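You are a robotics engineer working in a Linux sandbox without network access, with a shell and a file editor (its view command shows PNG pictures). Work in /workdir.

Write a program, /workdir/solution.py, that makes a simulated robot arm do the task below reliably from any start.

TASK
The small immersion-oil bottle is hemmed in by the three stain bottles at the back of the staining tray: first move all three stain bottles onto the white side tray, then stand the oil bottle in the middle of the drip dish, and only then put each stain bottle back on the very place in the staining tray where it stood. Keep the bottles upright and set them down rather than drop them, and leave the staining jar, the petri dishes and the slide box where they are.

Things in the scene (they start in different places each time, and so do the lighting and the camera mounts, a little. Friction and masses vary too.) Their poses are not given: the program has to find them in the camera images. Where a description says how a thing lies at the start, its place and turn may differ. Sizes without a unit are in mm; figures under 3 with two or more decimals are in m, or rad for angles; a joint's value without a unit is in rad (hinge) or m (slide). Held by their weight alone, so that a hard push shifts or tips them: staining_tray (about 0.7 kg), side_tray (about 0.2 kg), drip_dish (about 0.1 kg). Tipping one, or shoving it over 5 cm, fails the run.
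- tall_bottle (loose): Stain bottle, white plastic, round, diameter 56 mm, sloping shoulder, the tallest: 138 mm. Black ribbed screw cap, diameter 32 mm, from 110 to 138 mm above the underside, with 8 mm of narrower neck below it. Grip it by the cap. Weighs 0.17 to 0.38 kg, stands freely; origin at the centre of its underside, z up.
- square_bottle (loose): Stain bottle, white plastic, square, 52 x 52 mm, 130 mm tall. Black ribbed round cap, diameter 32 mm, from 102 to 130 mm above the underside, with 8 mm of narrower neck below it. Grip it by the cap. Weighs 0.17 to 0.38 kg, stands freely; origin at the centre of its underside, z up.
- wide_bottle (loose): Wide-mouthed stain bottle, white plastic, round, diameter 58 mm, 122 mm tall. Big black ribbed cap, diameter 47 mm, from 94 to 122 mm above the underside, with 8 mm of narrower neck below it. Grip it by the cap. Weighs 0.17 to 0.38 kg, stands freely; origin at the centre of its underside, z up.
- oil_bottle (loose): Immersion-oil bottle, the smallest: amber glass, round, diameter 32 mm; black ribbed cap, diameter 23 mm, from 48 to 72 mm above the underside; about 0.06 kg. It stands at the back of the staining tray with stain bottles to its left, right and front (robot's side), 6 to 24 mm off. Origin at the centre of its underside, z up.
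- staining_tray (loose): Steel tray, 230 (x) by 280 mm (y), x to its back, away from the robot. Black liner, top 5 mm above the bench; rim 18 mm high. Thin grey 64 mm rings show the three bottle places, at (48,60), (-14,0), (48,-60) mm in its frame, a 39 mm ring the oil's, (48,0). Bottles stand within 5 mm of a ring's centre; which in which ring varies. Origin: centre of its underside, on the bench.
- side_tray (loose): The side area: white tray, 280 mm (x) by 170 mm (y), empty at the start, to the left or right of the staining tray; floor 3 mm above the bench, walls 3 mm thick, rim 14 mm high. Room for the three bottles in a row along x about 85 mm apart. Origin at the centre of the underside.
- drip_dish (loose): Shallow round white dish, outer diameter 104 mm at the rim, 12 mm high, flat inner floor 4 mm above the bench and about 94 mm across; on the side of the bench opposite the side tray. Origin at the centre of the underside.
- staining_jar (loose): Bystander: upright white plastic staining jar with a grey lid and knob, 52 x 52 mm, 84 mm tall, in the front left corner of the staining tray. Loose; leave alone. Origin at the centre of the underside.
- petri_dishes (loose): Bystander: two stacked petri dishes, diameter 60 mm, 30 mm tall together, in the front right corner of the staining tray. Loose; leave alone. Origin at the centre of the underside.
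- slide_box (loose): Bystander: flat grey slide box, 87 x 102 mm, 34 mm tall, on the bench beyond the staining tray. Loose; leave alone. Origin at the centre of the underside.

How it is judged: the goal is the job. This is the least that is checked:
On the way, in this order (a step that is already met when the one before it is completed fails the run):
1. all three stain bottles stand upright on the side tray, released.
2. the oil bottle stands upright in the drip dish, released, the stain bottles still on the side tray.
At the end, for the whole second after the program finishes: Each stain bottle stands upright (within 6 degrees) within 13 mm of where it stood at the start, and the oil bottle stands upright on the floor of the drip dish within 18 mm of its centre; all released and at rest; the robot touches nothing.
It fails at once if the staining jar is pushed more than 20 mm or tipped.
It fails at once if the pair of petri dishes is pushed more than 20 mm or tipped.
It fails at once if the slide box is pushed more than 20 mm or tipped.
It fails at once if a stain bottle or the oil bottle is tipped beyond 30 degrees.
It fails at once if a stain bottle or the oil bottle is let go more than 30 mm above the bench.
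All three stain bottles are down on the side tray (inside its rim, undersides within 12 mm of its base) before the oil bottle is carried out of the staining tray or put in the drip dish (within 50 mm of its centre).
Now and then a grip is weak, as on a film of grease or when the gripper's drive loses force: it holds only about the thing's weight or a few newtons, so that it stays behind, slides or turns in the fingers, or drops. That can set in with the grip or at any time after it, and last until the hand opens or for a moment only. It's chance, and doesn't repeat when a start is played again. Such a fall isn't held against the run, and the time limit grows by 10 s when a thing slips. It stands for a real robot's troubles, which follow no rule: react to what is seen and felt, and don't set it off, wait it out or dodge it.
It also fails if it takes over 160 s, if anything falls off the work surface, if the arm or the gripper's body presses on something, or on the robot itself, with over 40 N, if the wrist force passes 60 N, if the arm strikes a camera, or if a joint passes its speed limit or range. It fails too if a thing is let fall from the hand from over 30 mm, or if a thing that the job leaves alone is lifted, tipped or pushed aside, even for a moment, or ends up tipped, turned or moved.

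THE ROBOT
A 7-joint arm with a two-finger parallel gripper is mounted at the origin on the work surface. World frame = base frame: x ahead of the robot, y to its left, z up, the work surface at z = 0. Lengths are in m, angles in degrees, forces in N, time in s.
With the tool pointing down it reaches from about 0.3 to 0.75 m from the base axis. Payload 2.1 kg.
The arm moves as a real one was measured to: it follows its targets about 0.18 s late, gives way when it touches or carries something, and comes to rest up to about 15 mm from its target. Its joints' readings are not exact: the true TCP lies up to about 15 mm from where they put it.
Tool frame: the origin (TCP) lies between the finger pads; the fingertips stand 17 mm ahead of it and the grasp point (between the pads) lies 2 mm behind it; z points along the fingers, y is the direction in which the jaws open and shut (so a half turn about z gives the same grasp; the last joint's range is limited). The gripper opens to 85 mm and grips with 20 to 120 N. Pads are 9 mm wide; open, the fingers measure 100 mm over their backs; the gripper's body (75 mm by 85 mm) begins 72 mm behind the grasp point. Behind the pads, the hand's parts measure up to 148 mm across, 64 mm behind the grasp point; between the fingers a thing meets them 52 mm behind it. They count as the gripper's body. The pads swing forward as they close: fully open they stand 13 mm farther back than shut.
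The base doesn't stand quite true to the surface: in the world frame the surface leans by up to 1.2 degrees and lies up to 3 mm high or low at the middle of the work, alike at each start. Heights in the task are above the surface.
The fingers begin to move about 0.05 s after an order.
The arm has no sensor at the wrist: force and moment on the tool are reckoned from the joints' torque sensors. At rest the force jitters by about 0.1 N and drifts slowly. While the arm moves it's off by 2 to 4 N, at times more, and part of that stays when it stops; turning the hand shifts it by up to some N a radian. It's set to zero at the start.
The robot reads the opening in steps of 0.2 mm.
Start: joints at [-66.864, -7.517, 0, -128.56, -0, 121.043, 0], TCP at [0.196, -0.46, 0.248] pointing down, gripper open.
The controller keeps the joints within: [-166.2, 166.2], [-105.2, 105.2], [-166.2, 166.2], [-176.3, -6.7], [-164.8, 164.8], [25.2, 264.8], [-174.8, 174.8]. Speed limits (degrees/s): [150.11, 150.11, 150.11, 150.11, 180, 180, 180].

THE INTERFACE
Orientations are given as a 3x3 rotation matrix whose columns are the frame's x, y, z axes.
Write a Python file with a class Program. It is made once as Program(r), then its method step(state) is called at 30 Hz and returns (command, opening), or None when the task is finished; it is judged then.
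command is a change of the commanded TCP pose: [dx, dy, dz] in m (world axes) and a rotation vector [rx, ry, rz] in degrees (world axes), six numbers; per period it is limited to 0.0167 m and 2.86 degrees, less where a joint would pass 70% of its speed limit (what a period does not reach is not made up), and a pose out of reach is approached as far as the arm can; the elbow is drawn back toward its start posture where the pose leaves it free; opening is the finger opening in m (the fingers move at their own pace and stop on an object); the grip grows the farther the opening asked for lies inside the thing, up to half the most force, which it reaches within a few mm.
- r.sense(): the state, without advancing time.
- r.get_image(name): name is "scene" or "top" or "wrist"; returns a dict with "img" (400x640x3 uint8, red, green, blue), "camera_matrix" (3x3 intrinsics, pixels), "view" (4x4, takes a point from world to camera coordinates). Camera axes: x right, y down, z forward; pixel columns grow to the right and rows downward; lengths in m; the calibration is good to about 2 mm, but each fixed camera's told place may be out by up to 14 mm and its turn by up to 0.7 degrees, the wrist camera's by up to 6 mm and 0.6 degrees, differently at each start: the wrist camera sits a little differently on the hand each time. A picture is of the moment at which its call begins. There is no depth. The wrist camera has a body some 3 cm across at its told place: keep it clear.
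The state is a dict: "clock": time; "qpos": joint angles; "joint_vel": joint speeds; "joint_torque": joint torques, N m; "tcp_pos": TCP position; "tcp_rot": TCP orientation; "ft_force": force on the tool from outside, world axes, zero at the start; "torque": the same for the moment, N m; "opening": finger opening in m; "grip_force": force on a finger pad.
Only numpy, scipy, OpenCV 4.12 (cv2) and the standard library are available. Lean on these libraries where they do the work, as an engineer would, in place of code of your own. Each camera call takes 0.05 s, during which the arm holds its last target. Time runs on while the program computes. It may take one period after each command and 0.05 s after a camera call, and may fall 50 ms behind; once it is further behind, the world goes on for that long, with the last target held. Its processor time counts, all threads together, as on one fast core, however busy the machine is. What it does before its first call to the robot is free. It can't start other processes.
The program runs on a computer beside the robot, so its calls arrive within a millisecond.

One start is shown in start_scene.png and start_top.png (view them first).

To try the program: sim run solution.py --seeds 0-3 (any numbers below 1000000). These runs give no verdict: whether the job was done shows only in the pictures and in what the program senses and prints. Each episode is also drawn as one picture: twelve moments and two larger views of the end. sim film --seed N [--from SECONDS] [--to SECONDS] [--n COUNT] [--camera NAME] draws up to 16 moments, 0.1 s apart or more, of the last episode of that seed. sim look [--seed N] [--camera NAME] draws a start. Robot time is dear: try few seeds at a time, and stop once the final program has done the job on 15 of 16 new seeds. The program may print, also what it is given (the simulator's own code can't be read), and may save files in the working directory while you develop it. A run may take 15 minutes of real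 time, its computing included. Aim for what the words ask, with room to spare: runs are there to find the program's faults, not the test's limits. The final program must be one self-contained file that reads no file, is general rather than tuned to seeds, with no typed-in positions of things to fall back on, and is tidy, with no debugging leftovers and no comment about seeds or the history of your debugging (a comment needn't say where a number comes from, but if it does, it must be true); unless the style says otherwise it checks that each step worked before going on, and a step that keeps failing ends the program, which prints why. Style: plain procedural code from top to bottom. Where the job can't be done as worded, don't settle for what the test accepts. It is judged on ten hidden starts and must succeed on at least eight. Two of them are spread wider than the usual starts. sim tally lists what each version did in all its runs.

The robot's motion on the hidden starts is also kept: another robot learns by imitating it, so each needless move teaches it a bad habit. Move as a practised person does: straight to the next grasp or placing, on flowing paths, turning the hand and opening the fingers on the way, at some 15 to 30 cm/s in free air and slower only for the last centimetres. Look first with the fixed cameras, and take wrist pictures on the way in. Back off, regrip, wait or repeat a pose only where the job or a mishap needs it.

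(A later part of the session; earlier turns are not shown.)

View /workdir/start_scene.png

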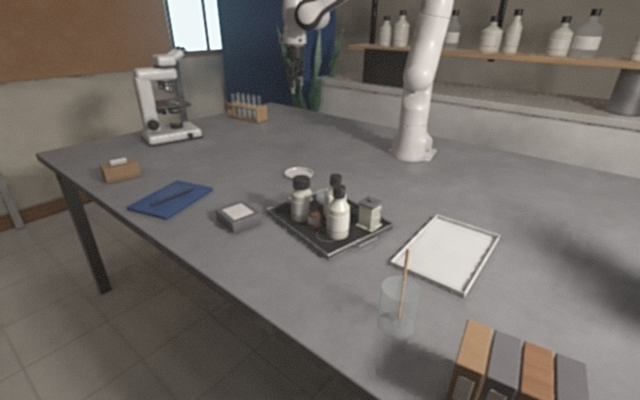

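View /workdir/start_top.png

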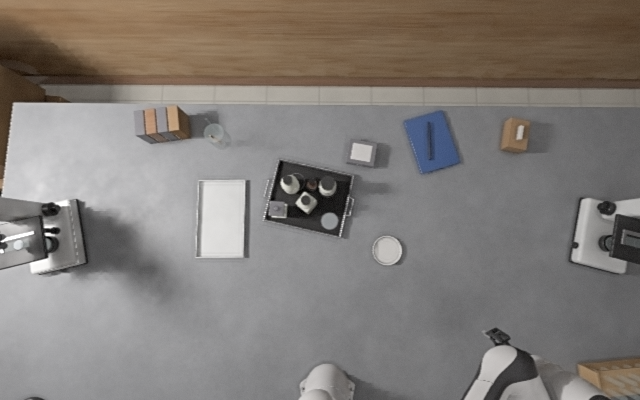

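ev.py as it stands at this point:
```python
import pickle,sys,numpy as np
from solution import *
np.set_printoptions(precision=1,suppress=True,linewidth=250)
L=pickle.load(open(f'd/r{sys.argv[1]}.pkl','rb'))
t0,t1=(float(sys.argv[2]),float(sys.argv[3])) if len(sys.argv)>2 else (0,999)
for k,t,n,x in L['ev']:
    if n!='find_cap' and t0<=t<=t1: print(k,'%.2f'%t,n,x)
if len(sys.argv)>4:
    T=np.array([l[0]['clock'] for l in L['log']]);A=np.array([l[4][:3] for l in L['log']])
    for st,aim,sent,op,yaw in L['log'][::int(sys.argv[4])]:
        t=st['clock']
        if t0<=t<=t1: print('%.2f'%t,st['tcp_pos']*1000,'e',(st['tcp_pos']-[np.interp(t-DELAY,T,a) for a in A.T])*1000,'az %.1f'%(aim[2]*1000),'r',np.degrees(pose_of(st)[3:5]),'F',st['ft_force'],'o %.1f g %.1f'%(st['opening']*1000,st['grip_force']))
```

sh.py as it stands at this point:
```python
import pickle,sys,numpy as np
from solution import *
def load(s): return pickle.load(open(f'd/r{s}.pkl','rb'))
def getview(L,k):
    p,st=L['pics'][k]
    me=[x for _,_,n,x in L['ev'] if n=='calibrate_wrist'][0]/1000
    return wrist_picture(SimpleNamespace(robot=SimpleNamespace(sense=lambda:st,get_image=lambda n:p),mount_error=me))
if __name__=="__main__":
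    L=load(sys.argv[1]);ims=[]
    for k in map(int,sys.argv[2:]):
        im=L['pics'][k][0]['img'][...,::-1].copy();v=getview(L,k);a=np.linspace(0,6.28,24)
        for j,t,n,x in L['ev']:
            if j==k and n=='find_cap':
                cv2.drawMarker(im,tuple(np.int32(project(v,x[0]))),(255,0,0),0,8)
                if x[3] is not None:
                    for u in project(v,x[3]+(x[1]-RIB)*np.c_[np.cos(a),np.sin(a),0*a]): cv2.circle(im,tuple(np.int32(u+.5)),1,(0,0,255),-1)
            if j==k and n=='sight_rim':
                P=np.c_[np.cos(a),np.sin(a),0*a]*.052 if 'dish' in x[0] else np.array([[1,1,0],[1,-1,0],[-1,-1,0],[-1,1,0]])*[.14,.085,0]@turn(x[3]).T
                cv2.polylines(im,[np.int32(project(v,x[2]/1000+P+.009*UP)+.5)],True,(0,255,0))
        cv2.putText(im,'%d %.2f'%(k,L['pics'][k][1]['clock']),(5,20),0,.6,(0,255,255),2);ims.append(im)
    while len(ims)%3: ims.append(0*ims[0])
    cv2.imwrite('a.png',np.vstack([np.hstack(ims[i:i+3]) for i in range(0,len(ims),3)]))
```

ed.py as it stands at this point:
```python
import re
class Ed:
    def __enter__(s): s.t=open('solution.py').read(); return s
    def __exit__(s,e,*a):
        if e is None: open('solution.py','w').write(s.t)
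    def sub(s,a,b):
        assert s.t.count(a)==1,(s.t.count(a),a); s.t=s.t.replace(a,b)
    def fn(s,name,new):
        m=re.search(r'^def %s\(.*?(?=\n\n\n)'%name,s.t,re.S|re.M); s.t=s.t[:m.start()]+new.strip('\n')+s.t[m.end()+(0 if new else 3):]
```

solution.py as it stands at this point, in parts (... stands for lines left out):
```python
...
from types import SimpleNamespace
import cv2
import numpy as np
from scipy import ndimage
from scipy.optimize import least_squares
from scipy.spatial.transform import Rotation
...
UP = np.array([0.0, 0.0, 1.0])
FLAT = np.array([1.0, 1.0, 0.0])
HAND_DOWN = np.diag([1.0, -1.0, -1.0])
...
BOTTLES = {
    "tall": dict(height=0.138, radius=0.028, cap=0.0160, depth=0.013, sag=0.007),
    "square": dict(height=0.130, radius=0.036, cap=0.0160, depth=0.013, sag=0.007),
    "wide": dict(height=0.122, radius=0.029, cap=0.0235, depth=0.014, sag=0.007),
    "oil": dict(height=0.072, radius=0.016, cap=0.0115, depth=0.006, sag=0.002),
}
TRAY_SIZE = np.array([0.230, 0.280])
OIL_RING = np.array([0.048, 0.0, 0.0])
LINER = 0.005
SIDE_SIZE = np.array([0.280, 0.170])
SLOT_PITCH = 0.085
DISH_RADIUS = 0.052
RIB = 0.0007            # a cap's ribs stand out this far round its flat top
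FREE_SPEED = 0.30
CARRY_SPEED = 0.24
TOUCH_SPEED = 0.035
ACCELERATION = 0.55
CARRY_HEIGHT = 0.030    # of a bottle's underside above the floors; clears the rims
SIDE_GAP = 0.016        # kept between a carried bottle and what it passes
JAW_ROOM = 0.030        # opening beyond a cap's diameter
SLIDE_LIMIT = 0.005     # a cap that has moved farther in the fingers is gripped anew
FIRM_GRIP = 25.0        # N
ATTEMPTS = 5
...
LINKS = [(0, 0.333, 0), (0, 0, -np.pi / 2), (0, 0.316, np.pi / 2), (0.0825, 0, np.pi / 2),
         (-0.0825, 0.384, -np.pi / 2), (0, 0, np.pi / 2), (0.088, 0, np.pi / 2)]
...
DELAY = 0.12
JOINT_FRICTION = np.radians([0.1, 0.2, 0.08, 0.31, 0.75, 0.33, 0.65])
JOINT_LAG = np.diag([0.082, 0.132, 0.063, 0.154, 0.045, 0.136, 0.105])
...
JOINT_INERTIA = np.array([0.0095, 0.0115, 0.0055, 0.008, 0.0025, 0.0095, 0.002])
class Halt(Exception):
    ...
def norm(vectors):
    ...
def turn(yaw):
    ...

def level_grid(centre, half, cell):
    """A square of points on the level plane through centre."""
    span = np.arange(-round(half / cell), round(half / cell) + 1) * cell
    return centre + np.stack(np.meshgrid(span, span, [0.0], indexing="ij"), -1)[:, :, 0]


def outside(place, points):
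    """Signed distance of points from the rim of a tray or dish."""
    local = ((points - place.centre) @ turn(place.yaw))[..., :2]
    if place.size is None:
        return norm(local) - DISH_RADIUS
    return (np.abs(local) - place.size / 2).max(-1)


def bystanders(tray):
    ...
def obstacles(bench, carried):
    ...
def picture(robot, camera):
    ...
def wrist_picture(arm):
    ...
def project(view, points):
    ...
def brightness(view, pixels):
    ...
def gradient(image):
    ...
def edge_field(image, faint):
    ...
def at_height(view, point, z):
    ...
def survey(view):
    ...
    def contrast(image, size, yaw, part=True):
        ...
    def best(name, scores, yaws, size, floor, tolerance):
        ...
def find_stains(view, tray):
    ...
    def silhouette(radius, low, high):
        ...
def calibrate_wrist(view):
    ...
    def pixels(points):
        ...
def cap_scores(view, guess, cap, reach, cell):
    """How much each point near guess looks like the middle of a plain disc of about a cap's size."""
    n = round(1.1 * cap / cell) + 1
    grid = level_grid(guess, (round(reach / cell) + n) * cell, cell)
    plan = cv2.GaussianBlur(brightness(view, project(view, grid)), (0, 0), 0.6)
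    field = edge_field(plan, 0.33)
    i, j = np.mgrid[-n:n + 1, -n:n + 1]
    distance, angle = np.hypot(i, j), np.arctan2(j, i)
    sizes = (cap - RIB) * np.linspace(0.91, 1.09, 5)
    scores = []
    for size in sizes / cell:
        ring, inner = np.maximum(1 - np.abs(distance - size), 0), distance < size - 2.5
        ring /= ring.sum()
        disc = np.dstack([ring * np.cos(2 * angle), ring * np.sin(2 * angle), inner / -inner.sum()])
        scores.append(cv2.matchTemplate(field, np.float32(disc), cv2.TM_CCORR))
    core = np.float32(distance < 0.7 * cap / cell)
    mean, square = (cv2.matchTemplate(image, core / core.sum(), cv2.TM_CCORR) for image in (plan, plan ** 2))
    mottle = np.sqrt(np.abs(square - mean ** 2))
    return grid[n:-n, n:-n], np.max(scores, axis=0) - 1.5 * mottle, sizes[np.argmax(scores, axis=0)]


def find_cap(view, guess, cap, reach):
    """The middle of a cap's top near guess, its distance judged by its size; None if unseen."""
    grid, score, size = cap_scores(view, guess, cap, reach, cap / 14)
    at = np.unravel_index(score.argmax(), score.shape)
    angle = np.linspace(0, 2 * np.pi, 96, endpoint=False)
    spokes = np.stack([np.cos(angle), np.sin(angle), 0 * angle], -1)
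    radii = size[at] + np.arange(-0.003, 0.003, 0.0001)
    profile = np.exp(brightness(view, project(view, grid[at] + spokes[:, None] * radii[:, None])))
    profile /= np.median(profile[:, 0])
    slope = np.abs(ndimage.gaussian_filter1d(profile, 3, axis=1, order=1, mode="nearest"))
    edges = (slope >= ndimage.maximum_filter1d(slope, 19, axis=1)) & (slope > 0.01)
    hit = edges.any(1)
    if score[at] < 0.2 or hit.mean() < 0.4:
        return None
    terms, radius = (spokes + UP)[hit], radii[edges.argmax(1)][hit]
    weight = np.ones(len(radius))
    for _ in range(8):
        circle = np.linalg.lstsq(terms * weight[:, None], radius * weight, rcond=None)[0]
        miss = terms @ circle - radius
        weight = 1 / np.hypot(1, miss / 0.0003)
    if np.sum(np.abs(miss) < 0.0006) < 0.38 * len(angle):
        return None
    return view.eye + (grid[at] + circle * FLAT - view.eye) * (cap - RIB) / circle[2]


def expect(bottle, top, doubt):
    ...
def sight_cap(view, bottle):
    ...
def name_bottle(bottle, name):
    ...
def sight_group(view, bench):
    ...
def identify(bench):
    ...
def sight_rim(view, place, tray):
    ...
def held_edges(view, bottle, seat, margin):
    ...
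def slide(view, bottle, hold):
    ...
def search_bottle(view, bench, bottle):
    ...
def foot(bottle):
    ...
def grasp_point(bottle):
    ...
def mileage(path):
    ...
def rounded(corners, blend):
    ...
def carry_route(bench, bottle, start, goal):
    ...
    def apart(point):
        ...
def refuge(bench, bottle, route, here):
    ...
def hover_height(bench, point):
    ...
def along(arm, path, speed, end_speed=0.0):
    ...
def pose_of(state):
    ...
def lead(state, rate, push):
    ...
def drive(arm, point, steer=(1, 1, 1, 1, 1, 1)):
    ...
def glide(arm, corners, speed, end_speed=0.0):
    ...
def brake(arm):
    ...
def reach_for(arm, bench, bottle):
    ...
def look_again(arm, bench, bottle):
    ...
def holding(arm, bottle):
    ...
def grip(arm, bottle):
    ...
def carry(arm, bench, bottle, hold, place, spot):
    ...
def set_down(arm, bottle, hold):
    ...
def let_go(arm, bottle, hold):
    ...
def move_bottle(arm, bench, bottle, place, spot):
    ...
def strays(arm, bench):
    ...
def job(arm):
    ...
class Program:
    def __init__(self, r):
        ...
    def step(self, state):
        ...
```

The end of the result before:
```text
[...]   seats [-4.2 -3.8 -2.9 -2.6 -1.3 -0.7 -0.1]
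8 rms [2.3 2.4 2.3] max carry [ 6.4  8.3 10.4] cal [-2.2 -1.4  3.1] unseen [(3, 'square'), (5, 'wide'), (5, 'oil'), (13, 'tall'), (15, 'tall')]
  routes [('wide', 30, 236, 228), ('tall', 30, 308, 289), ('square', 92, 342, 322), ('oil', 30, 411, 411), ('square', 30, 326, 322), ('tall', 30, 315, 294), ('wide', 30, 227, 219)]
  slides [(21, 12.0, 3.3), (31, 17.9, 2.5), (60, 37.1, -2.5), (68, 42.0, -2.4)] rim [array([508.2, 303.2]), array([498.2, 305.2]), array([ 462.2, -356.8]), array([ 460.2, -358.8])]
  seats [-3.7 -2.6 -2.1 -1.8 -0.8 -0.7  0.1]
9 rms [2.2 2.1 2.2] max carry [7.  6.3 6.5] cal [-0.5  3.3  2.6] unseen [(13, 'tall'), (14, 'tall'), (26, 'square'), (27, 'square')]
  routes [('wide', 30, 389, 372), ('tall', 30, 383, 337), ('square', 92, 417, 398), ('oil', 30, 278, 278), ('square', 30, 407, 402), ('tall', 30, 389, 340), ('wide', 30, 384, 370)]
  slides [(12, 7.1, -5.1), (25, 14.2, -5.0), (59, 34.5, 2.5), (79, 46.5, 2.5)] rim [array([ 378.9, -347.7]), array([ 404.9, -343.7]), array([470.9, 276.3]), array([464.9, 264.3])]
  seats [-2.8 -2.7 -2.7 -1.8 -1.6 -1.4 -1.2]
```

```bash
cd /workdir; python3 ev.py 6 22.2 27.5 2; python3 sh.py 9 9 10 13 14 15 26 27 28 12; cp a.png b.png; python3 ev.py 9 | grep rim;  python3 sh.py 8 3 4 5 13 14 15 16 21 69
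```

View /workdir/b.png

View /workdir/a.png

```text
35 22.27 sight_cap ('oil', True, array([551.1,  33.1,  77. ]))
36 22.98 carry_route ('oil', 30, 368, 368)
37 23.93 slide (array([ 0.9,  0. , -4.2]), -6.0)
38 24.98 sight_cap ('oil', True, array([553.3,  32. ,  73.9]))
39 25.03 sight_cap ('oil', True, array([553.4,  32. ,  73.4]))
40 25.42 sight_cap ('oil', True, array([552.7,  32.4,  74. ]))
41 25.67 sight_cap ('oil', True, array([552.1,  33.1,  75.2]))
42 26.38 carry_route ('oil', 30, 368, 368)
43 26.80 slide (array([-1.4,  0. , -3.6]), -0.0)
44 27.28 slide (array([-1.4,  0. , -3.6]), -0.0)
22.23 [547.6  25.2 130.5] e [-2.1 -1.5  1.8] az 93.0 r [-0.1 -0.3] F [-6.2  0.2  2.8] o 53.0 g 0.0
22.35 [549.1  30.7 111. ] e [-0.9 -0.3  3.1] az 81.7 r [-0.1 -0.4] F [-5.9  0.1  0.3] o 53.0 g 0.0
22.42 [549.1  32.1 100.8] e [-1.1  0.4  1.4] az 77.0 r [-0.1 -0.2] F [-6.1 -1.3 -0.4] o 53.0 g 0.0
22.48 [549.   33.   91.6] e [-1.4  0.8 -0.6] az 73.3 r [ 0. -0.] F [-5.8 -0.8 -0.6] o 53.0 g 0.0
22.55 [549.2  33.5  83.4] e [-1.4  0.9 -1.5] az 71.4 r [0.1 0.1] F [-6.2 -0.3 -1.2] o 53.0 g 0.0
22.62 [549.3  33.6  77.4] e [-1.5  0.8 -1.8] az 71.0 r [0.1 0.1] F [-5.7 -0.5 -2.2] o 53.0 g 0.0
22.68 [549.5  33.6  73.7] e [-1.4  0.6 -1.4] az 71.0 r [0.2 0.1] F [-5.5  0.1 -2.8] o 53.0 g 0.0
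22.75 [549.7  33.4  72.4] e [-1.3  0.4 -0.4] az 71.0 r [0.2 0.1] F [-5.2 -0.1 -2.3] o 47.1 g 0.0
22.82 [549.8  33.3  72.3] e [-1.2  0.2  0.7] az 71.0 r [0.1 0.1] F [-5.5  0.1 -1.5] o 37.1 g 0.0
22.88 [549.9  33.2  72.3] e [-1.2  0.1  1.1] az 71.0 r [0.1 0.1] F [-5.5  0.1 -1.2] o 27.1 g 0.0
22.95 [550.1  33.3  72.7] e [-0.9  0.2  1.6] az 71.0 r [0.1 0. ] F [-5.2  0.2 -1.1] o 20.0 g 58.7
23.07 [550.2  33.3  72.7] e [-0.9  0.2  1.7] az 72.3 r [0. 0.] F [-5.7  0.1 -1.2] o 20.0 g 58.7
23.13 [550.1  33.4  72.6] e [-0.9  0.3  1.5] az 75.9 r [-0.  0.] F [-5.7  0.1 -1.1] o 20.0 g 59.1
23.20 [550.2  33.3  72.7] e [-0.9  0.2  1.3] az 75.5 r [-0. -0.] F [-5.8 -0.  -2.1] o 21.6 g 18.9
23.27 [550.6  33.1  73.5] e [-0.5 -0.   0.6] az 73.1 r [-0.1 -0.1] F [-6.4 -0.2 -1.5] o 22.8 g 2.0
23.33 [550.9  33.   74.1] e [-0.1 -0.2 -0.7] az 70.8 r [-0.1 -0.2] F [-5.5 -0.5 -0.8] o 22.8 g 1.5
23.40 [550.8  33.   73.9] e [-0.2 -0.2 -0.7] az 68.5 r [-0.1 -0.1] F [-6.2 -0.5 -1.1] o 22.8 g 1.6
23.47 [550.7  33.   73.7] e [-0.3 -0.1  0.5] az 66.1 r [-0.2 -0.1] F [-5.7 -0.4 -0.7] o 22.8 g 1.6
23.53 [550.6  33.1  73.2] e [-0.4 -0.1  2.1] az 63.8 r [-0.2 -0.1] F [-6.1 -0.4 -0.9] o 22.8 g 1.5
23.60 [550.5  33.1  72.3] e [-0.4 -0.1  3.3] az 61.5 r [-0.2 -0.1] F [-5.9 -0.4 -0.1] o 22.8 g 1.5
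23.67 [550.6  33.   70.8] e [-0.4 -0.1  4.1] az 59.1 r [-0.3 -0.1] F [-5.9 -0.6 -0. ] o 22.8 g 1.5
23.73 [550.6  33.   68.8] e [-0.3 -0.2  4.4] az 56.8 r [-0.3 -0.1] F [-6.4  0.5  2.2] o 23.0 g 2.6
23.80 [551.2  33.3  67.3] e [0.3 0.2 5.3] az 54.5 r [-0.2 -0.2] F [-5.8 -0.2  0.5] o 26.2 g 0.2
23.87 [551.5  33.3  65.6] e [0.5 0.1 5.9] az 66.3 r [-0.2 -0.2] F [-5.3  0.3  1.5] o 28.5 g 1.5
23.98 [551.5  32.4  64.3] e [ 0.6 -0.8  4.9] az 66.9 r [-0.3 -0.2] F [-5.  -1.3 -0.7] o 43.1 g 0.0
24.05 [551.5  31.7  64.3] e [ 0.6 -1.5  1.5] az 69.1 r [-0.3 -0.2] F [-5.  -1.5 -1.2] o 53.1 g 0.0
24.12 [551.6  31.2  64.3] e [ 0.6 -1.9 -1. ] az 74.0 r [-0.3 -0.2] F [-5.2 -1.4 -1. ] o 63.1 g 0.0
24.18 [551.7  31.   64.7] e [ 0.8 -2.2 -2.2] az 81.4 r [-0.3 -0.2] F [-5.1 -1.3 -1.3] o 73.1 g 0.0
24.25 [551.8  30.9  66.7] e [ 0.9 -2.3 -2.8] az 91.2 r [-0.4 -0.2] F [-5.1 -1.9 -1.7] o 83.1 g 0.0
24.32 [551.8  30.9  71.4] e [ 0.9 -2.3 -2.7] az 103.4 r [-0.4 -0.2] F [-3.8 -1.1 -2.8] o 85.0 g 0.0
24.38 [552.1  31.   79.1] e [ 1.1 -2.1 -1.8] az 118.0 r [-0.4 -0.1] F [-4.2 -2.1 -1.1] o 85.0 g 0.0
24.45 [552.5  31.2  90.1] e [ 1.6 -1.9 -0.1] az 131.8 r [-0.4 -0. ] F [-5.4 -2.5 -1.5] o 85.0 g 0.0
24.52 [553.   31.4 103.7] e [ 2.1 -1.7  1.9] az 143.1 r [-0.5  0. ] F [-4.3 -1.5 -1. ] o 85.0 g 0.0
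24.58 [553.2  31.8 118.4] e [ 2.3 -1.3  3.4] az 152.1 r [-0.5 -0. ] F [-4.3 -1.6 -0.9] o 85.0 g 0.0
24.65 [553.   32.4 132. ] e [ 2.1 -0.7  4. ] az 159.2 r [-0.4 -0.1] F [-4.2 -1.5  0.9] o 85.0 g 0.0
24.72 [552.5  33.1 143.2] e [ 1.6 -0.   3.9] az 164.9 r [-0.4 -0.3] F [-5.8 -1.5  1.3] o 85.0 g 0.0
24.78 [551.8  33.7 151.9] e [0.9 0.5 3.1] az 169.3 r [-0.3 -0.3] F [-5.8 -0.9  1. ] o 85.0 g 0.0
24.85 [551.3  34.  158.3] e [0.4 0.9 1.8] az 172.8 r [-0.3 -0.4] F [-5.6 -1.3  1.4] o 85.0 g 0.0
24.92 [551.1  33.9 162.9] e [0.  0.9 0.2] az 174.5 r [-0.3 -0.4] F [-5.  -1.1  1. ] o 85.0 g 0.0
25.08 [551.7  32.6 169.4] e [ 0.3  0.1 -2.9] az 174.1 r [-0.3 -0.3] F [-4.9 -1.   1.7] o 85.0 g 0.0
25.15 [551.9  32.1 170. ] e [ 0.5 -0.3 -3.1] az 168.3 r [-0.3 -0.2] F [-4.8 -0.9  1.6] o 85.0 g 0.0
25.22 [551.8  31.8 169.9] e [ 0.3 -0.6 -4. ] az 161.5 r [-0.3 -0.2] F [-4.7 -0.7  2.3] o 85.0 g 0.0
25.28 [551.4  31.8 168.4] e [-0.2 -0.6 -3.9] az 152.3 r [-0.3 -0. ] F [-5.4 -0.7  2.6] o 85.0 g 0.0
25.35 [550.7  31.8 165.2] e [-1.2 -0.5 -3. ] az 140.6 r [-0.3  0.2] F [-4.8 -0.5  2.3] o 85.0 g 0.0
25.47 [551.7  32.2 154.4] e [-0.8  0.  -1.2] az 126.7 r [-0.2  0.3] F [-4.1 -0.5  2.6] o 85.0 g 0.0
25.53 [552.7  32.5 144.9] e [-0.1  0.3 -0.8] az 103.8 r [-0.2  0.3] F [-3.5 -0.1 -0.4] o 85.0 g 0.0
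25.60 [552.9  32.6 135.2] e [-0.1  0.4 -0.7] az 94.1 r [-0.1  0.4] F [-3.6  0.2  1.5] o 85.0 g 0.0
25.72 [554.   32.9 114.3] e [1.  0.6 2. ] az 86.6 r [0.1 0.1] F [-4.7 -0.6  0.1] o 76.6 g 0.0
25.78 [553.5  33.  102.6] e [0.7 0.7 1.2] az 77.1 r [0.1 0.2] F [-4.4 -0.8 -0.9] o 66.6 g 0.0
25.85 [552.6  33.1  93.2] e [-0.1  0.7  0.2] az 73.2 r [0.2 0.4] F [-3.8 -1.2  0.5] o 56.6 g 0.0
25.92 [552.1  33.4  84.7] e [-0.5  0.8 -1.2] az 70.2 r [0.2 0.4] F [-4.8 -1.2 -0.7] o 53.0 g 0.0
25.98 [551.8  33.7  78.1] e [-0.6  1.  -1.6] az 69.1 r [0.2 0.5] F [-5.9 -1.5 -0.2] o 53.0 g 0.0
26.05 [551.8  33.9  73.6] e [-0.4  1.1 -1.4] az 69.2 r [0.3 0.4] F [-5.5 -1.3 -0.9] o 53.0 g 0.0
26.12 [552.2  34.1  71.5] e [ 0.1  1.1 -0.4] az 69.2 r [0.3 0.4] F [-5.4 -0.8 -0.9] o 51.7 g 0.0
26.18 [552.7  34.1  71.1] e [0.6 1.1 0.9] az 69.2 r [0.3 0.3] F [-5.3 -0.9 -0.7] o 42.1 g 0.0
26.25 [553.1  34.   71.3] e [1.  1.  1.7] az 69.2 r [0.3 0.2] F [-5.3 -0.9 -0.5] o 32.1 g 0.0
26.32 [553.2  34.   71.3] e [1.1 0.9 2. ] az 69.2 r [0.3 0.2] F [-5.4 -0.6 -1. ] o 22.1 g 11.0
26.43 [553.5  33.8  71.6] e [1.4 0.7 2.4] az 69.7 r [0.2 0.1] F [-5.  -1.2  0.4] o 19.7 g 58.7
26.50 [553.5  33.8  71.6] e [1.4 0.7 2.3] az 72.0 r [0.2 0.1] F [-5.2 -1.1  0.1] o 19.7 g 58.7
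26.57 [553.5  33.8  71.6] e [1.4 0.7 2.2] az 76.8 r [0.2 0.1] F [-4.9 -1.2  0.2] o 19.7 g 58.7
26.63 [553.7  33.8  72. ] e [1.5 0.7 1.8] az 84.2 r [0.2 0.1] F [-5.2 -0.9 -1. ] o 19.7 g 58.7
26.70 [554.4  33.8  73.7] e [2.2 0.7 1.1] az 92.5 r [ 0.2 -0.1] F [-4.6 -0.9 -1.3] o 19.7 g 58.7
26.77 [555.1  33.8  77.4] e [2.7 0.6 0.5] az 98.0 r [ 0.2 -0.3] F [-4.3 -0.9 -1.6] o 19.7 g 58.7
26.88 [554.5  34.7  87.8] e [ 1.9  0.4 -0.9] az 101.4 r [ 0.1 -0.3] F [-5.1 -0.7  0.1] o 19.7 g 58.7
26.95 [553.9  36.2  93.2] e [ 1.7  0.1 -0.7] az 101.6 r [ 0.1 -0.3] F [-4.9 -1.4 -0. ] o 19.7 g 58.7
27.02 [552.4  39.8  96.9] e [ 1.3  0.4 -0.8] az 101.6 r [ 0.  -0.3] F [-4.5 -2.4  0.2] o 19.7 g 58.7
27.08 [549.6  46.3  98.7] e [ 1.1 -0.4 -1.2] az 101.6 r [ 0.  -0.2] F [-5.4 -2.8  0.4] o 19.7 g 58.7
27.15 [545.8  55.3  99.4] e [ 0.9 -1.2 -1.5] az 101.7 r [-0.  -0.1] F [-3.9 -2.6 -0.4] o 19.7 g 58.7
27.22 [540.9  66.7  99.7] e [ 0.5 -1.4 -1.7] az 101.7 r [-0.  0.] F [-4.3 -2.2  0.4] o 19.7 g 58.7
27.33 [530.9  91.5 100.1] e [-0.3 -0.8 -1.5] az 101.7 r [0.1 0.3] F [-4.8 -1.7  1.1] o 19.7 g 58.7
27.40 [525.1 106.1 100.5] e [-0.9  0.2 -1.1] az 101.8 r [0.1 0.4] F [-5.   0.2  0.3] o 19.7 g 58.7
27.47 [520.2 118.6 101. ] e [-1.1  0.2 -0.7] az 101.9 r [0.1 0.4] F [-4.6 -1.9 -0.2] o 19.7 g 58.7
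9 5.58 sight_rim ('side tray', True, array([ 378.9, -347.7,    1.8]), np.float64(0.07853981633974483))
10 5.87 sight_rim ('side tray', True, array([ 404.9, -343.7,    1.8]), np.float64(0.07853981633974483))
46 25.97 sight_rim ('drip dish', True, array([470.9, 276.3,   2.8]), 0.0)
47 26.28 sight_rim ('drip dish', True, array([464.9, 264.3,   2.8]), 0.0)
```

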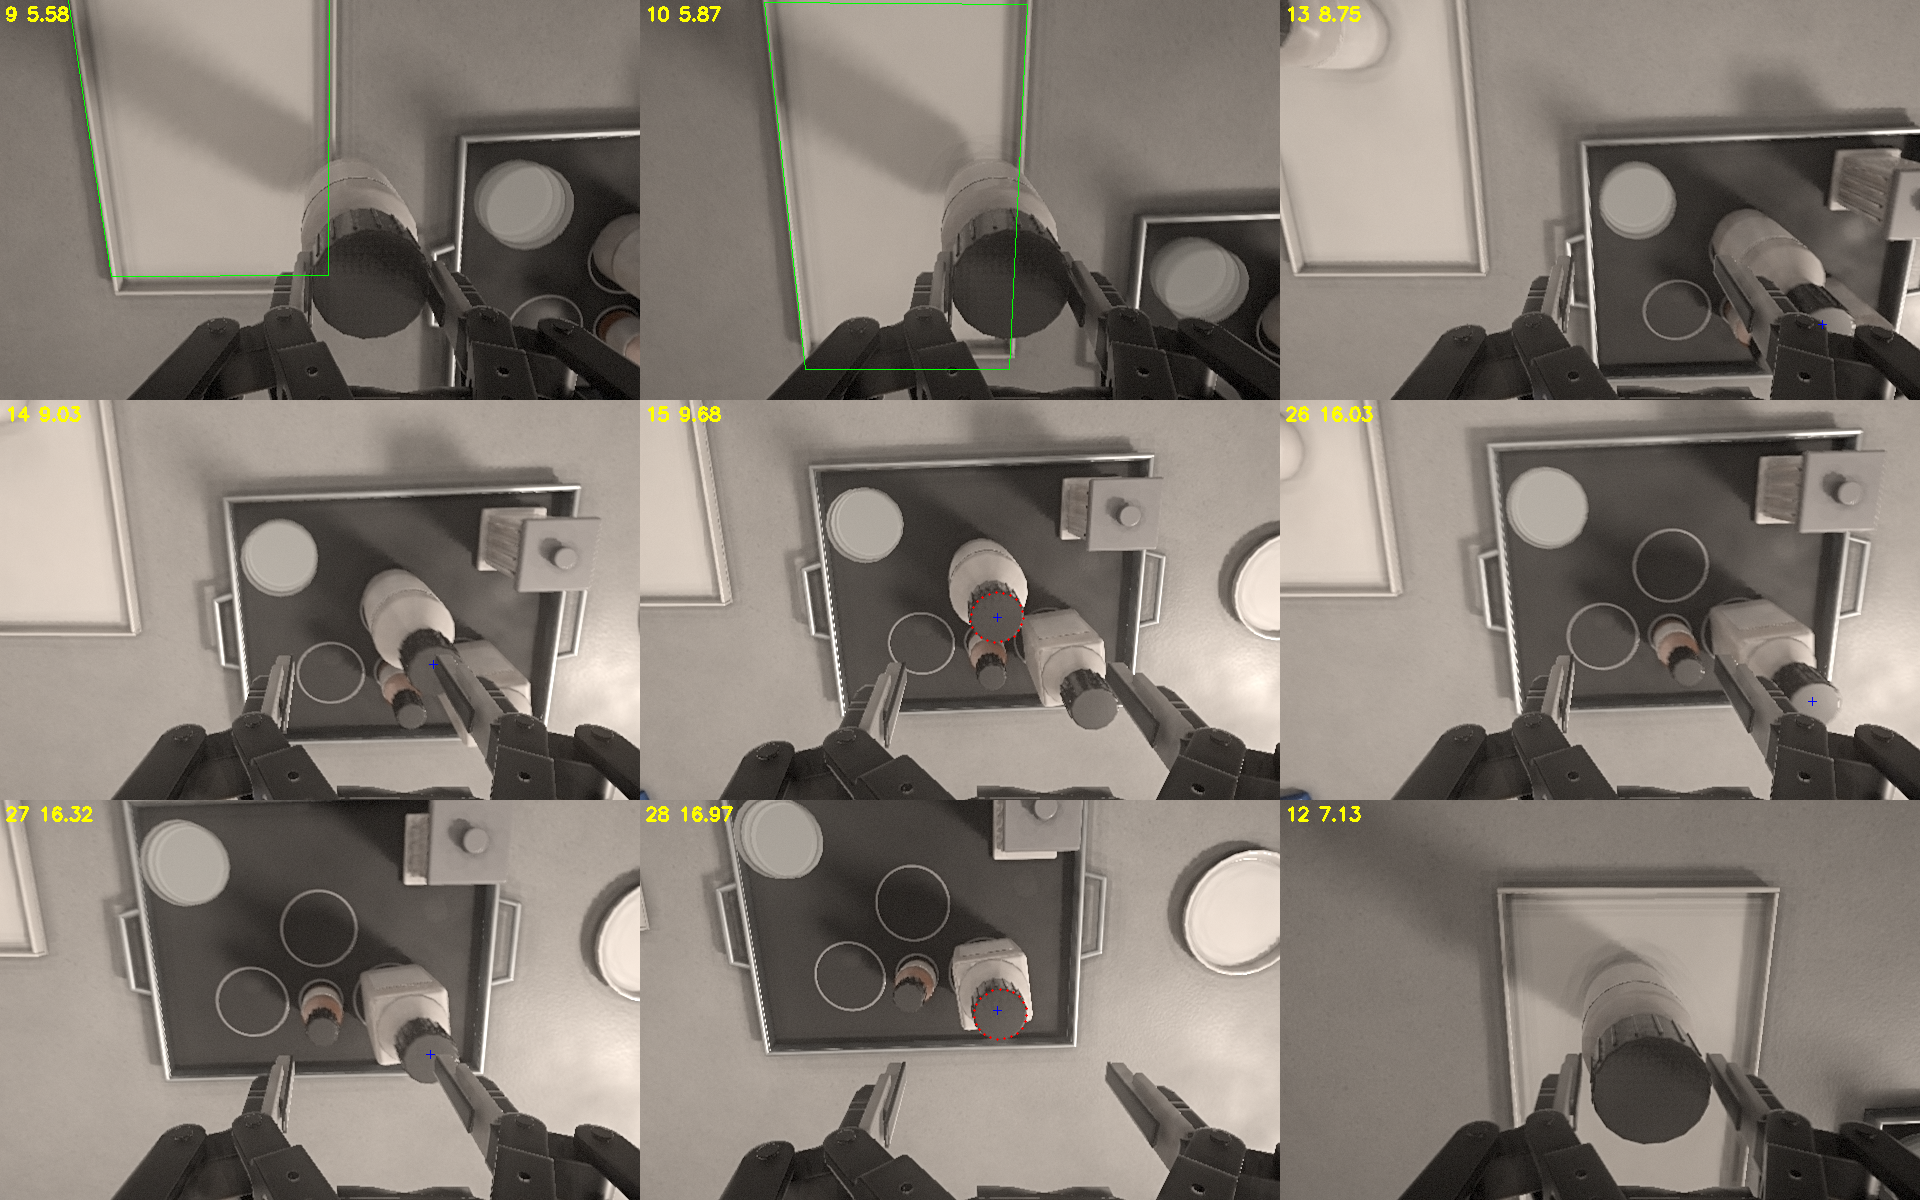

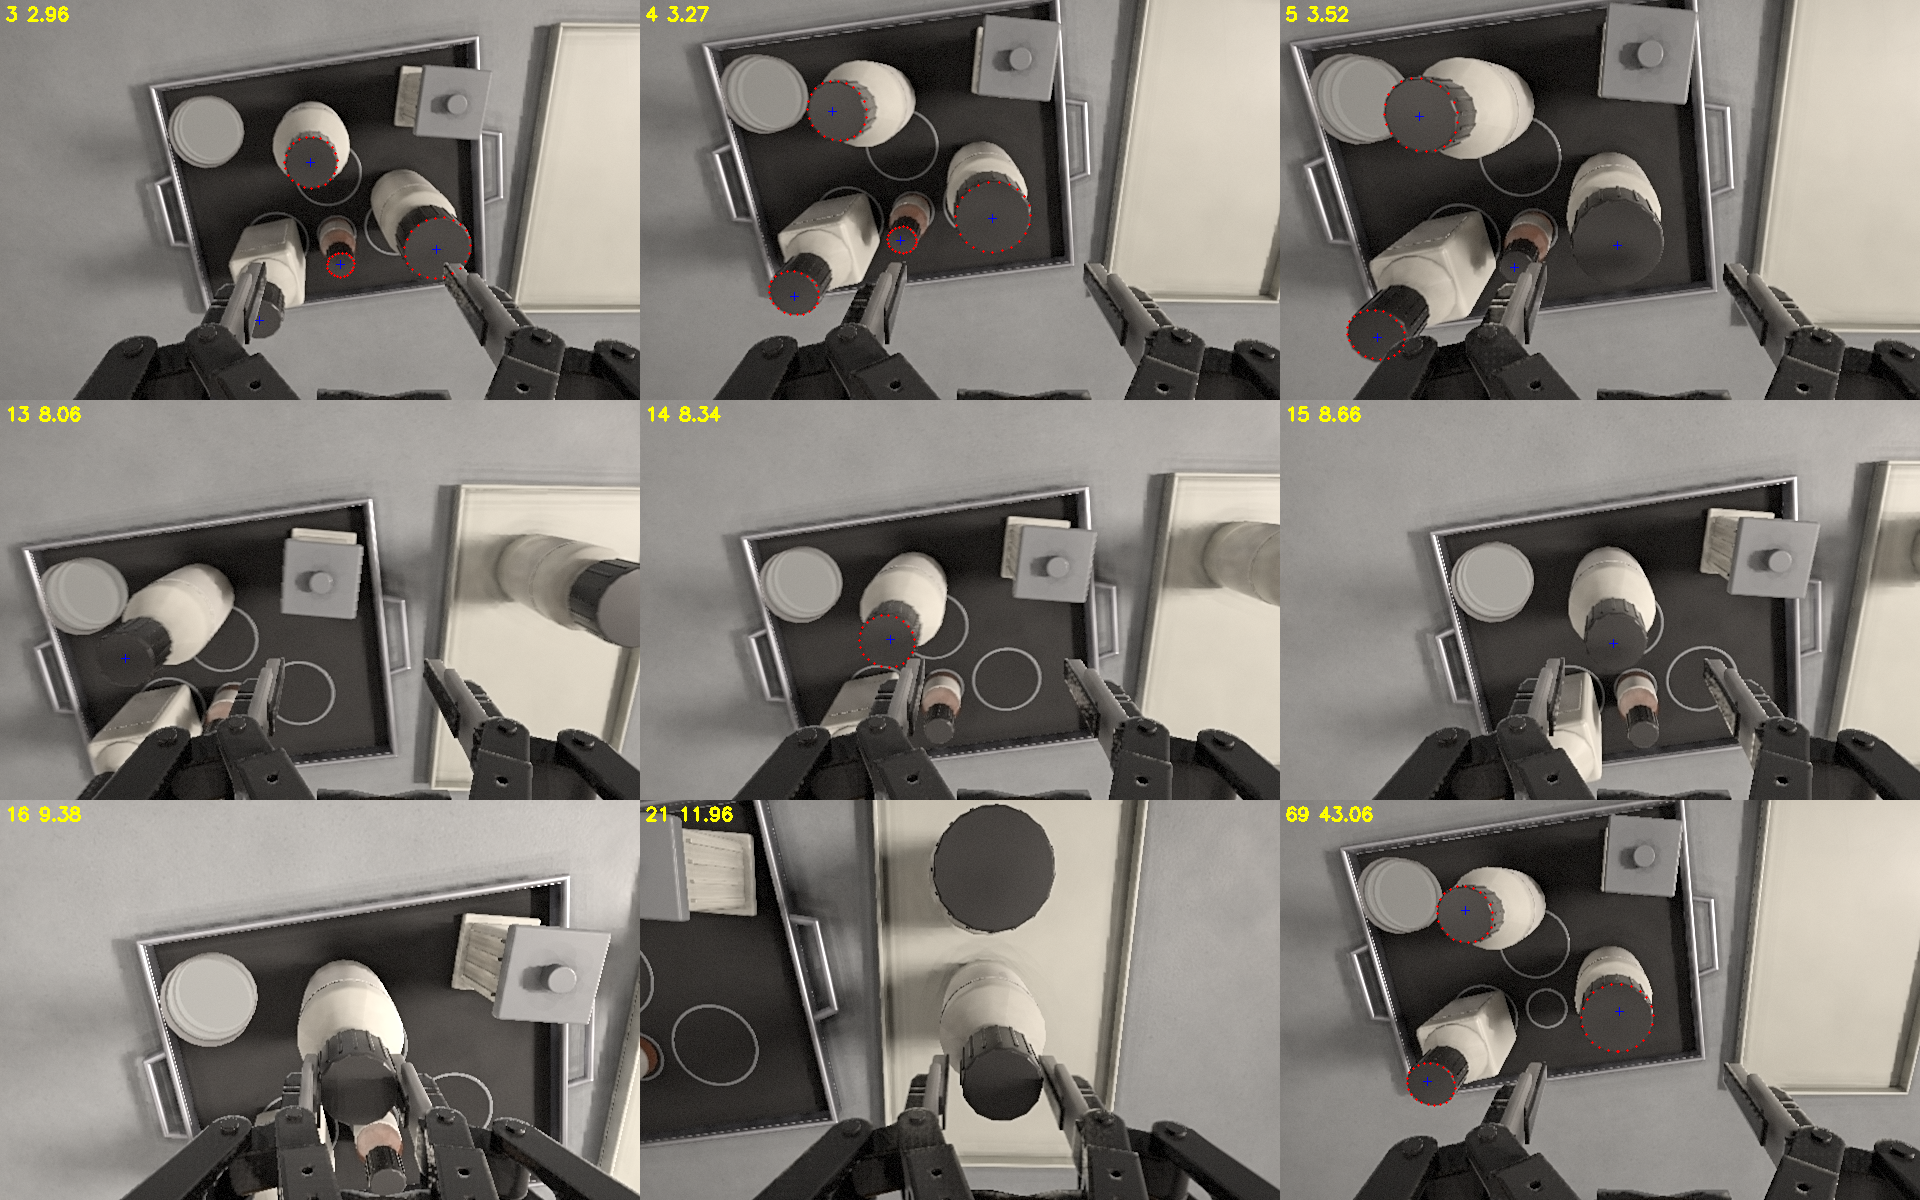

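```bash
cd /workdir; python3 - <<'E'
from ed import Ed
with Ed() as e:
    e.fn('sight_rim','''
def rim_scores(view, place, tray):
    """For each of RIM_SHIFTS, how well the side tray or the dish, so shifted, fits the picture."""
    reach = len(RIM_SHIFTS) // 2
    half = (DISH_RADIUS if place.size is None else norm(place.size) / 2) + 0.014
    grid = level_grid(place.centre + 0.009 * UP, half + reach * RIM_CELL, RIM_CELL)
    pixels = project(view, grid)
    across, down = np.abs(pixels[..., 0] - project(view, view.tcp)[0]), pixels[..., 1]
    hidden = (across < 75) & (down > 150) | (across < 110) & (down > 245) | (down > 310)  # by hand and load
    clear = np.all((pixels > 2) & (pixels < [637, 397]), axis=-1) & ~hidden & (outside(tray, grid) > 0.01)
    rim = outside(place, grid)
    if not (clear & (rim > 0)).any():
        return np.zeros(RIM_SHIFTS.shape[:2])
    plan = brightness(view, pixels)
    white = np.clip(5 * (plan - np.median(plan[clear & (rim > 0)])), 0, 1) - 0.5
    crest = np.clip(8 * cv2.morphologyEx(plan, cv2.MORPH_TOPHAT, np.ones((5, 5))) - 0.3, 0, 1)
    rim = rim[reach:-reach, reach:-reach]
    white_inside = -np.sign(rim) * np.maximum(1 - np.abs(rim) / 0.016, 0)
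    lit_rim = np.exp(-((rim + 0.0015) / 0.004) ** 2)
    return sum(cv2.matchTemplate(np.float32(seen * clear), np.float32(model / np.abs(model).sum()), cv2.TM_CCORR)
               for seen, model in ((white, white_inside), (2 * crest, lit_rim)))
''')
    e.sub("def outside(","RIM_CELL = 0.002\nRIM_SHIFTS = level_grid(np.zeros(3), 0.03, RIM_CELL)\n\n\ndef outside(")
E
cat > t6.py <<'E'
from sh import *
import time
np.set_printoptions(precision=1,suppress=True,linewidth=250)
ims=[];a=np.linspace(0,6.28,40)
for s in range(1,10):
    L=load(s);ev=lambda n:[(k,x) for k,_,m,x in L['ev'] if m==n]
    sv=ev('survey')[0][1];idn=ev('identify')[0][1];cr=ev('carry_route')
    P=[SimpleNamespace(centre=idn[i]/1000,yaw=np.radians(sv[i][1]),size=z) for i,z in enumerate((TRAY_SIZE,SIDE_SIZE,None))]
    for pl,i in((P[1],0),(P[2],len(cr)-4)):
        ks=[k for k,_ in ev('slide') if cr[i][0]<k<cr[i+1][0]];tot=-1.5*norm(RIM_SHIFTS);o=[]
        for k in ks[:-1]:
            v=getview(L,k)
            if outside(pl,v.tcp)>.13: continue
            t=time.time();tot=tot+rim_scores(v,pl,P[0]);t=time.time()-t;d=RIM_SHIFTS[np.unravel_index(tot.argmax(),tot.shape)];o.append('%s %.2f'%(d[:2]*1000,tot.max()))
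        print(s,i,o,'%.3f'%t)
        k=ks[-1];im=L['pics'][k][0]['img'][...,::-1].copy()
        Q=np.c_[np.cos(a),np.sin(a),0*a]*.052 if i else np.array([[1,1,0],[1,-1,0],[-1,-1,0],[-1,1,0]])*[.14,.085,0]@turn(pl.yaw).T
        cv2.polylines(im,[np.int32(project(getview(L,k),pl.centre+d+Q+.009*UP)+.5)],True,(0,255,0));ims.append(im[60:340,180:500])
cv2.imwrite('a.png',np.vstack([np.hstack(ims[i:i+6]) for i in(0,6,12)]))
for s in(5,7):
    L=load(s);g=np.array([l[0]['grip_force'] for l in L['log']])>5;e=np.array([l[0]['tcp_pos']-l[4][:3] for l in L['log']])*1000
    for i in np.where(g[1:]&~g[:-1])[0]: print(e[i-20:i+6:2,0],np.array([l[1][0] for l in L['log'][i-24:i:3]])*1000-L['log'][i][1][0]*1000)
E
python3 t6.py
cat > t7.py <<'E'
from sh import *
import solution
src=open('solution.py').read();C=[]
for s in range(1,10):
    L=load(s)
    for k,t,n,x in L['ev']:
        if n=='find_cap':
            v=getview(L,k);u=project(v,x[0]);r=405*x[1]/norm(x[0]-v.eye)
            if u[1]+r<262 or abs(u[0]-358)+r<62: C.append((s,k,v,x))
for name,subs in(('base',[]),('f.22',[('plan, 0.33','plan, 0.22')]),('s.006',[('slope > 0.01','slope > 0.006')]),('sc.12',[('score[at] < 0.2 ','score[at] < 0.12 ')]),('both',[('score[at] < 0.2 ','score[at] < 0.12 '),('slope > 0.01','slope > 0.007')])):
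    t=src
    for a,b in subs: assert a in t;t=t.replace(a,b)
    G={};exec(t,G);R=[G['find_cap'](v,*x[:3]) for _,_,v,x in C]
    fp=sum(G['find_cap'](v,x[0]+d,x[1],.014) is not None for _,_,v,x in C[::2] for d in([-.035,0,0],[0,.035,0]))
    print(name,len(C),'miss',[(s,k,x[1]) for (s,k,v,x),r in zip(C,R) if r is None],'fp',fp,'dz %.1f'%np.std([1000*(r[2]-c[3][0][2]) for r,c in zip(R,C) if r is not None]))
E
python3 t7.py
```

View /workdir/a.png

```text
1 0 ['[ 6. -8.] 0.36', '[-2. -8.] 0.94', '[-4. -8.] 1.46'] 0.012
1 3 ['[10.  4.] 0.57', '[10.  6.] 1.52', '[10.  6.] 2.13'] 0.003
2 0 ['[12. -2.] 0.45', '[-4. -2.] 1.15', '[-4. -2.] 1.86', '[-4. -2.] 2.44'] 0.011
2 3 ['[10. 14.] 0.50', '[12. 16.] 1.37', '[10. 14.] 1.72'] 0.003
3 0 ['[-28.  14.] 0.14', '[16. 12.] 0.27', '[ 6. 14.] 0.59', '[ 6. 14.] 0.93'] 0.010
3 3 ['[-4.  8.] 1.02', '[-4.  8.] 2.02', '[-4.  8.] 2.50'] 0.002
4 0 ['[-2. 10.] 0.19', '[ 0. 12.] 0.45', '[ 0. 12.] 0.72', '[ 0. 12.] 0.89', '[ 0. 14.] 1.26'] 0.010
4 3 ['[2. 0.] 0.72', '[0. 0.] 1.86', '[0. 0.] 2.38'] 0.003
5 0 ['[2. 4.] 0.29', '[4. 6.] 0.56', '[4. 8.] 0.86', '[4. 8.] 1.18', '[2. 8.] 1.54'] 0.010
5 3 ['[ 8. -2.] 0.80', '[ 6. -2.] 1.83', '[6. 0.] 2.41'] 0.003
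6 0 ['[10.  0.] 0.41', '[-6.  0.] 1.00', '[-6.  0.] 1.51'] 0.010
6 4 ['[ 0. 12.] 0.51', '[ 2. 14.] 1.60', '[ 2. 14.] 2.19'] 0.003
7 0 ['[4. 8.] 0.35', '[ 6. 12.] 0.55', '[ 4. 12.] 0.92', '[ 4. 14.] 1.32'] 0.010
7 3 ['[-10.   4.] 0.94', '[-10.   4.] 2.11', '[-10.   4.] 2.58'] 0.003
8 0 ['[2. 8.] 0.18', '[-26.  10.] 0.35', '[-26.  10.] 0.45', '[ 2. 10.] 0.69', '[ 2. 12.] 1.09'] 0.010
8 3 ['[-4.  0.] 0.92', '[-4.  0.] 2.15', '[-4.  0.] 2.69'] 0.003
9 0 ['[ 4. -6.] 0.59', '[ 4. -6.] 1.21', '[ 4. -6.] 1.65', '[ 4. -6.] 2.01'] 0.010
9 3 ['[ 4. 14.] 0.29', '[ 4. 16.] 1.02', '[ 4. 16.] 1.30'] 0.003
[1.2 2.8 2.6 2.1 2.  1.7 1.3 1.  1.2 2.  2.7 3.3 3.2] [6.1 2.5 1.2 0.4 0.1 0.  0.  0. ]
[-1.9 -0.6 -0.5 -1.3 -1.4 -1.2 -1.  -0.7 -0.2  0.4  0.9  1.5  1.5] [0.2 0.2 0.2 0.1 0.  0.  0.  0. ]
[-3.1 -3.3 -3.  -2.6 -1.7 -0.7  0.1  0.7  1.3  2.1  2.6  3.4  3.1] [0.3 0.9 0.9 0.3 0.1 0.  0.  0. ]
[3.7 4.  4.  3.8 3.5 3.1 2.7 2.3 2.  1.8 1.5 1.3 0.8] [0. 0. 0. 0. 0. 0. 0. 0.]
[-5.4 -1.9 -0.4  0.2  1.   1.4  1.5  1.5  1.8  2.4  2.8  3.4  2.9] [0.4 0.3 0.3 0.1 0.  0.  0.  0. ]
[ 2.4  2.   0.3 -1.1 -1.5 -1.5 -1.4 -1.3 -1.  -0.7 -0.3  0.3  0.3] [1.5 0.3 0.3 0.1 0.  0.  0.  0. ]
[ 2.2  0.6 -0.2 -0.7 -1.3 -1.6 -1.9 -1.7 -1.2 -0.7 -0.3  0.4  0.6] [0.3 0.2 0.1 0.  0.  0.  0.  0. ]
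[-1.1  0.2  0.8  0.5  0.7  0.7  0.7  0.7  0.9  1.9  3.   4.   4.2] [7.4 3.1 1.6 0.5 0.2 0.1 0.  0. ]
[-7.6 -5.1 -1.9 -1.1 -0.4  0.2  0.5  0.8  1.1  1.8  2.2  2.6  2.4] [-0.8 -0.1 -0.  -0.  -0.  -0.   0.   0. ]
[3.9 3.9 3.9 3.8 3.5 3.2 2.8 2.3 2.  1.6 1.3 1.5 0.5] [0. 0. 0. 0. 0. 0. 0. 0.]
[-3.2 -2.6 -1.8 -1.7 -1.6 -1.4 -1.1 -0.9 -0.6 -0.2 -0.1  0.1  0.1] [1.5 1.2 1.  0.4 0.1 0.  0.  0. ]
[4.9 4.9 4.6 4.3 3.9 3.5 3.  2.4 1.9 1.4 1.  1.  0.2] [0. 0. 0. 0. 0. 0. 0. 0.]
[-2.  -1.8 -1.  -0.6  0.3  1.1  1.5  1.7  2.   2.6  3.   3.5  3.8] [0.7 0.5 0.4 0.1 0.  0.  0.  0. ]
[-0.5 -2.2 -3.  -3.  -2.4 -1.4 -0.5  0.2  0.9  1.5  2.   2.5  2.6] [0.9 0.5 0.6 0.2 0.1 0.  0.  0. ]
base 245 miss [(3, 4, 0.0115), (3, 16, 0.016), (3, 47, 0.016), (4, 2, 0.0115), (4, 16, 0.016), (7, 15, 0.016), (8, 15, 0.016)] fp 1 dz 4.4
f.22 245 miss [(3, 4, 0.0115), (3, 5, 0.0235), (3, 16, 0.016), (3, 47, 0.016), (4, 2, 0.0115), (4, 16, 0.016), (7, 5, 0.016), (7, 15, 0.016), (7, 57, 0.016), (8, 15, 0.016)] fp 0 dz 4.3
s.006 245 miss [(3, 4, 0.0115), (3, 16, 0.016), (3, 46, 0.016), (3, 47, 0.016), (4, 2, 0.0115), (4, 16, 0.016), (5, 5, 0.016), (6, 60, 0.0235), (6, 70, 0.016), (6, 72, 0.016), (7, 4, 0.0235), (7, 15, 0.016), (8, 15, 0.016)] fp 1 dz 5.2
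sc.12 245 miss [(4, 2, 0.0115)] fp 3 dz 4.3
both 245 miss [(1, 56, 0.016), (4, 2, 0.0115), (6, 72, 0.016)] fp 6 dz 4.8
```

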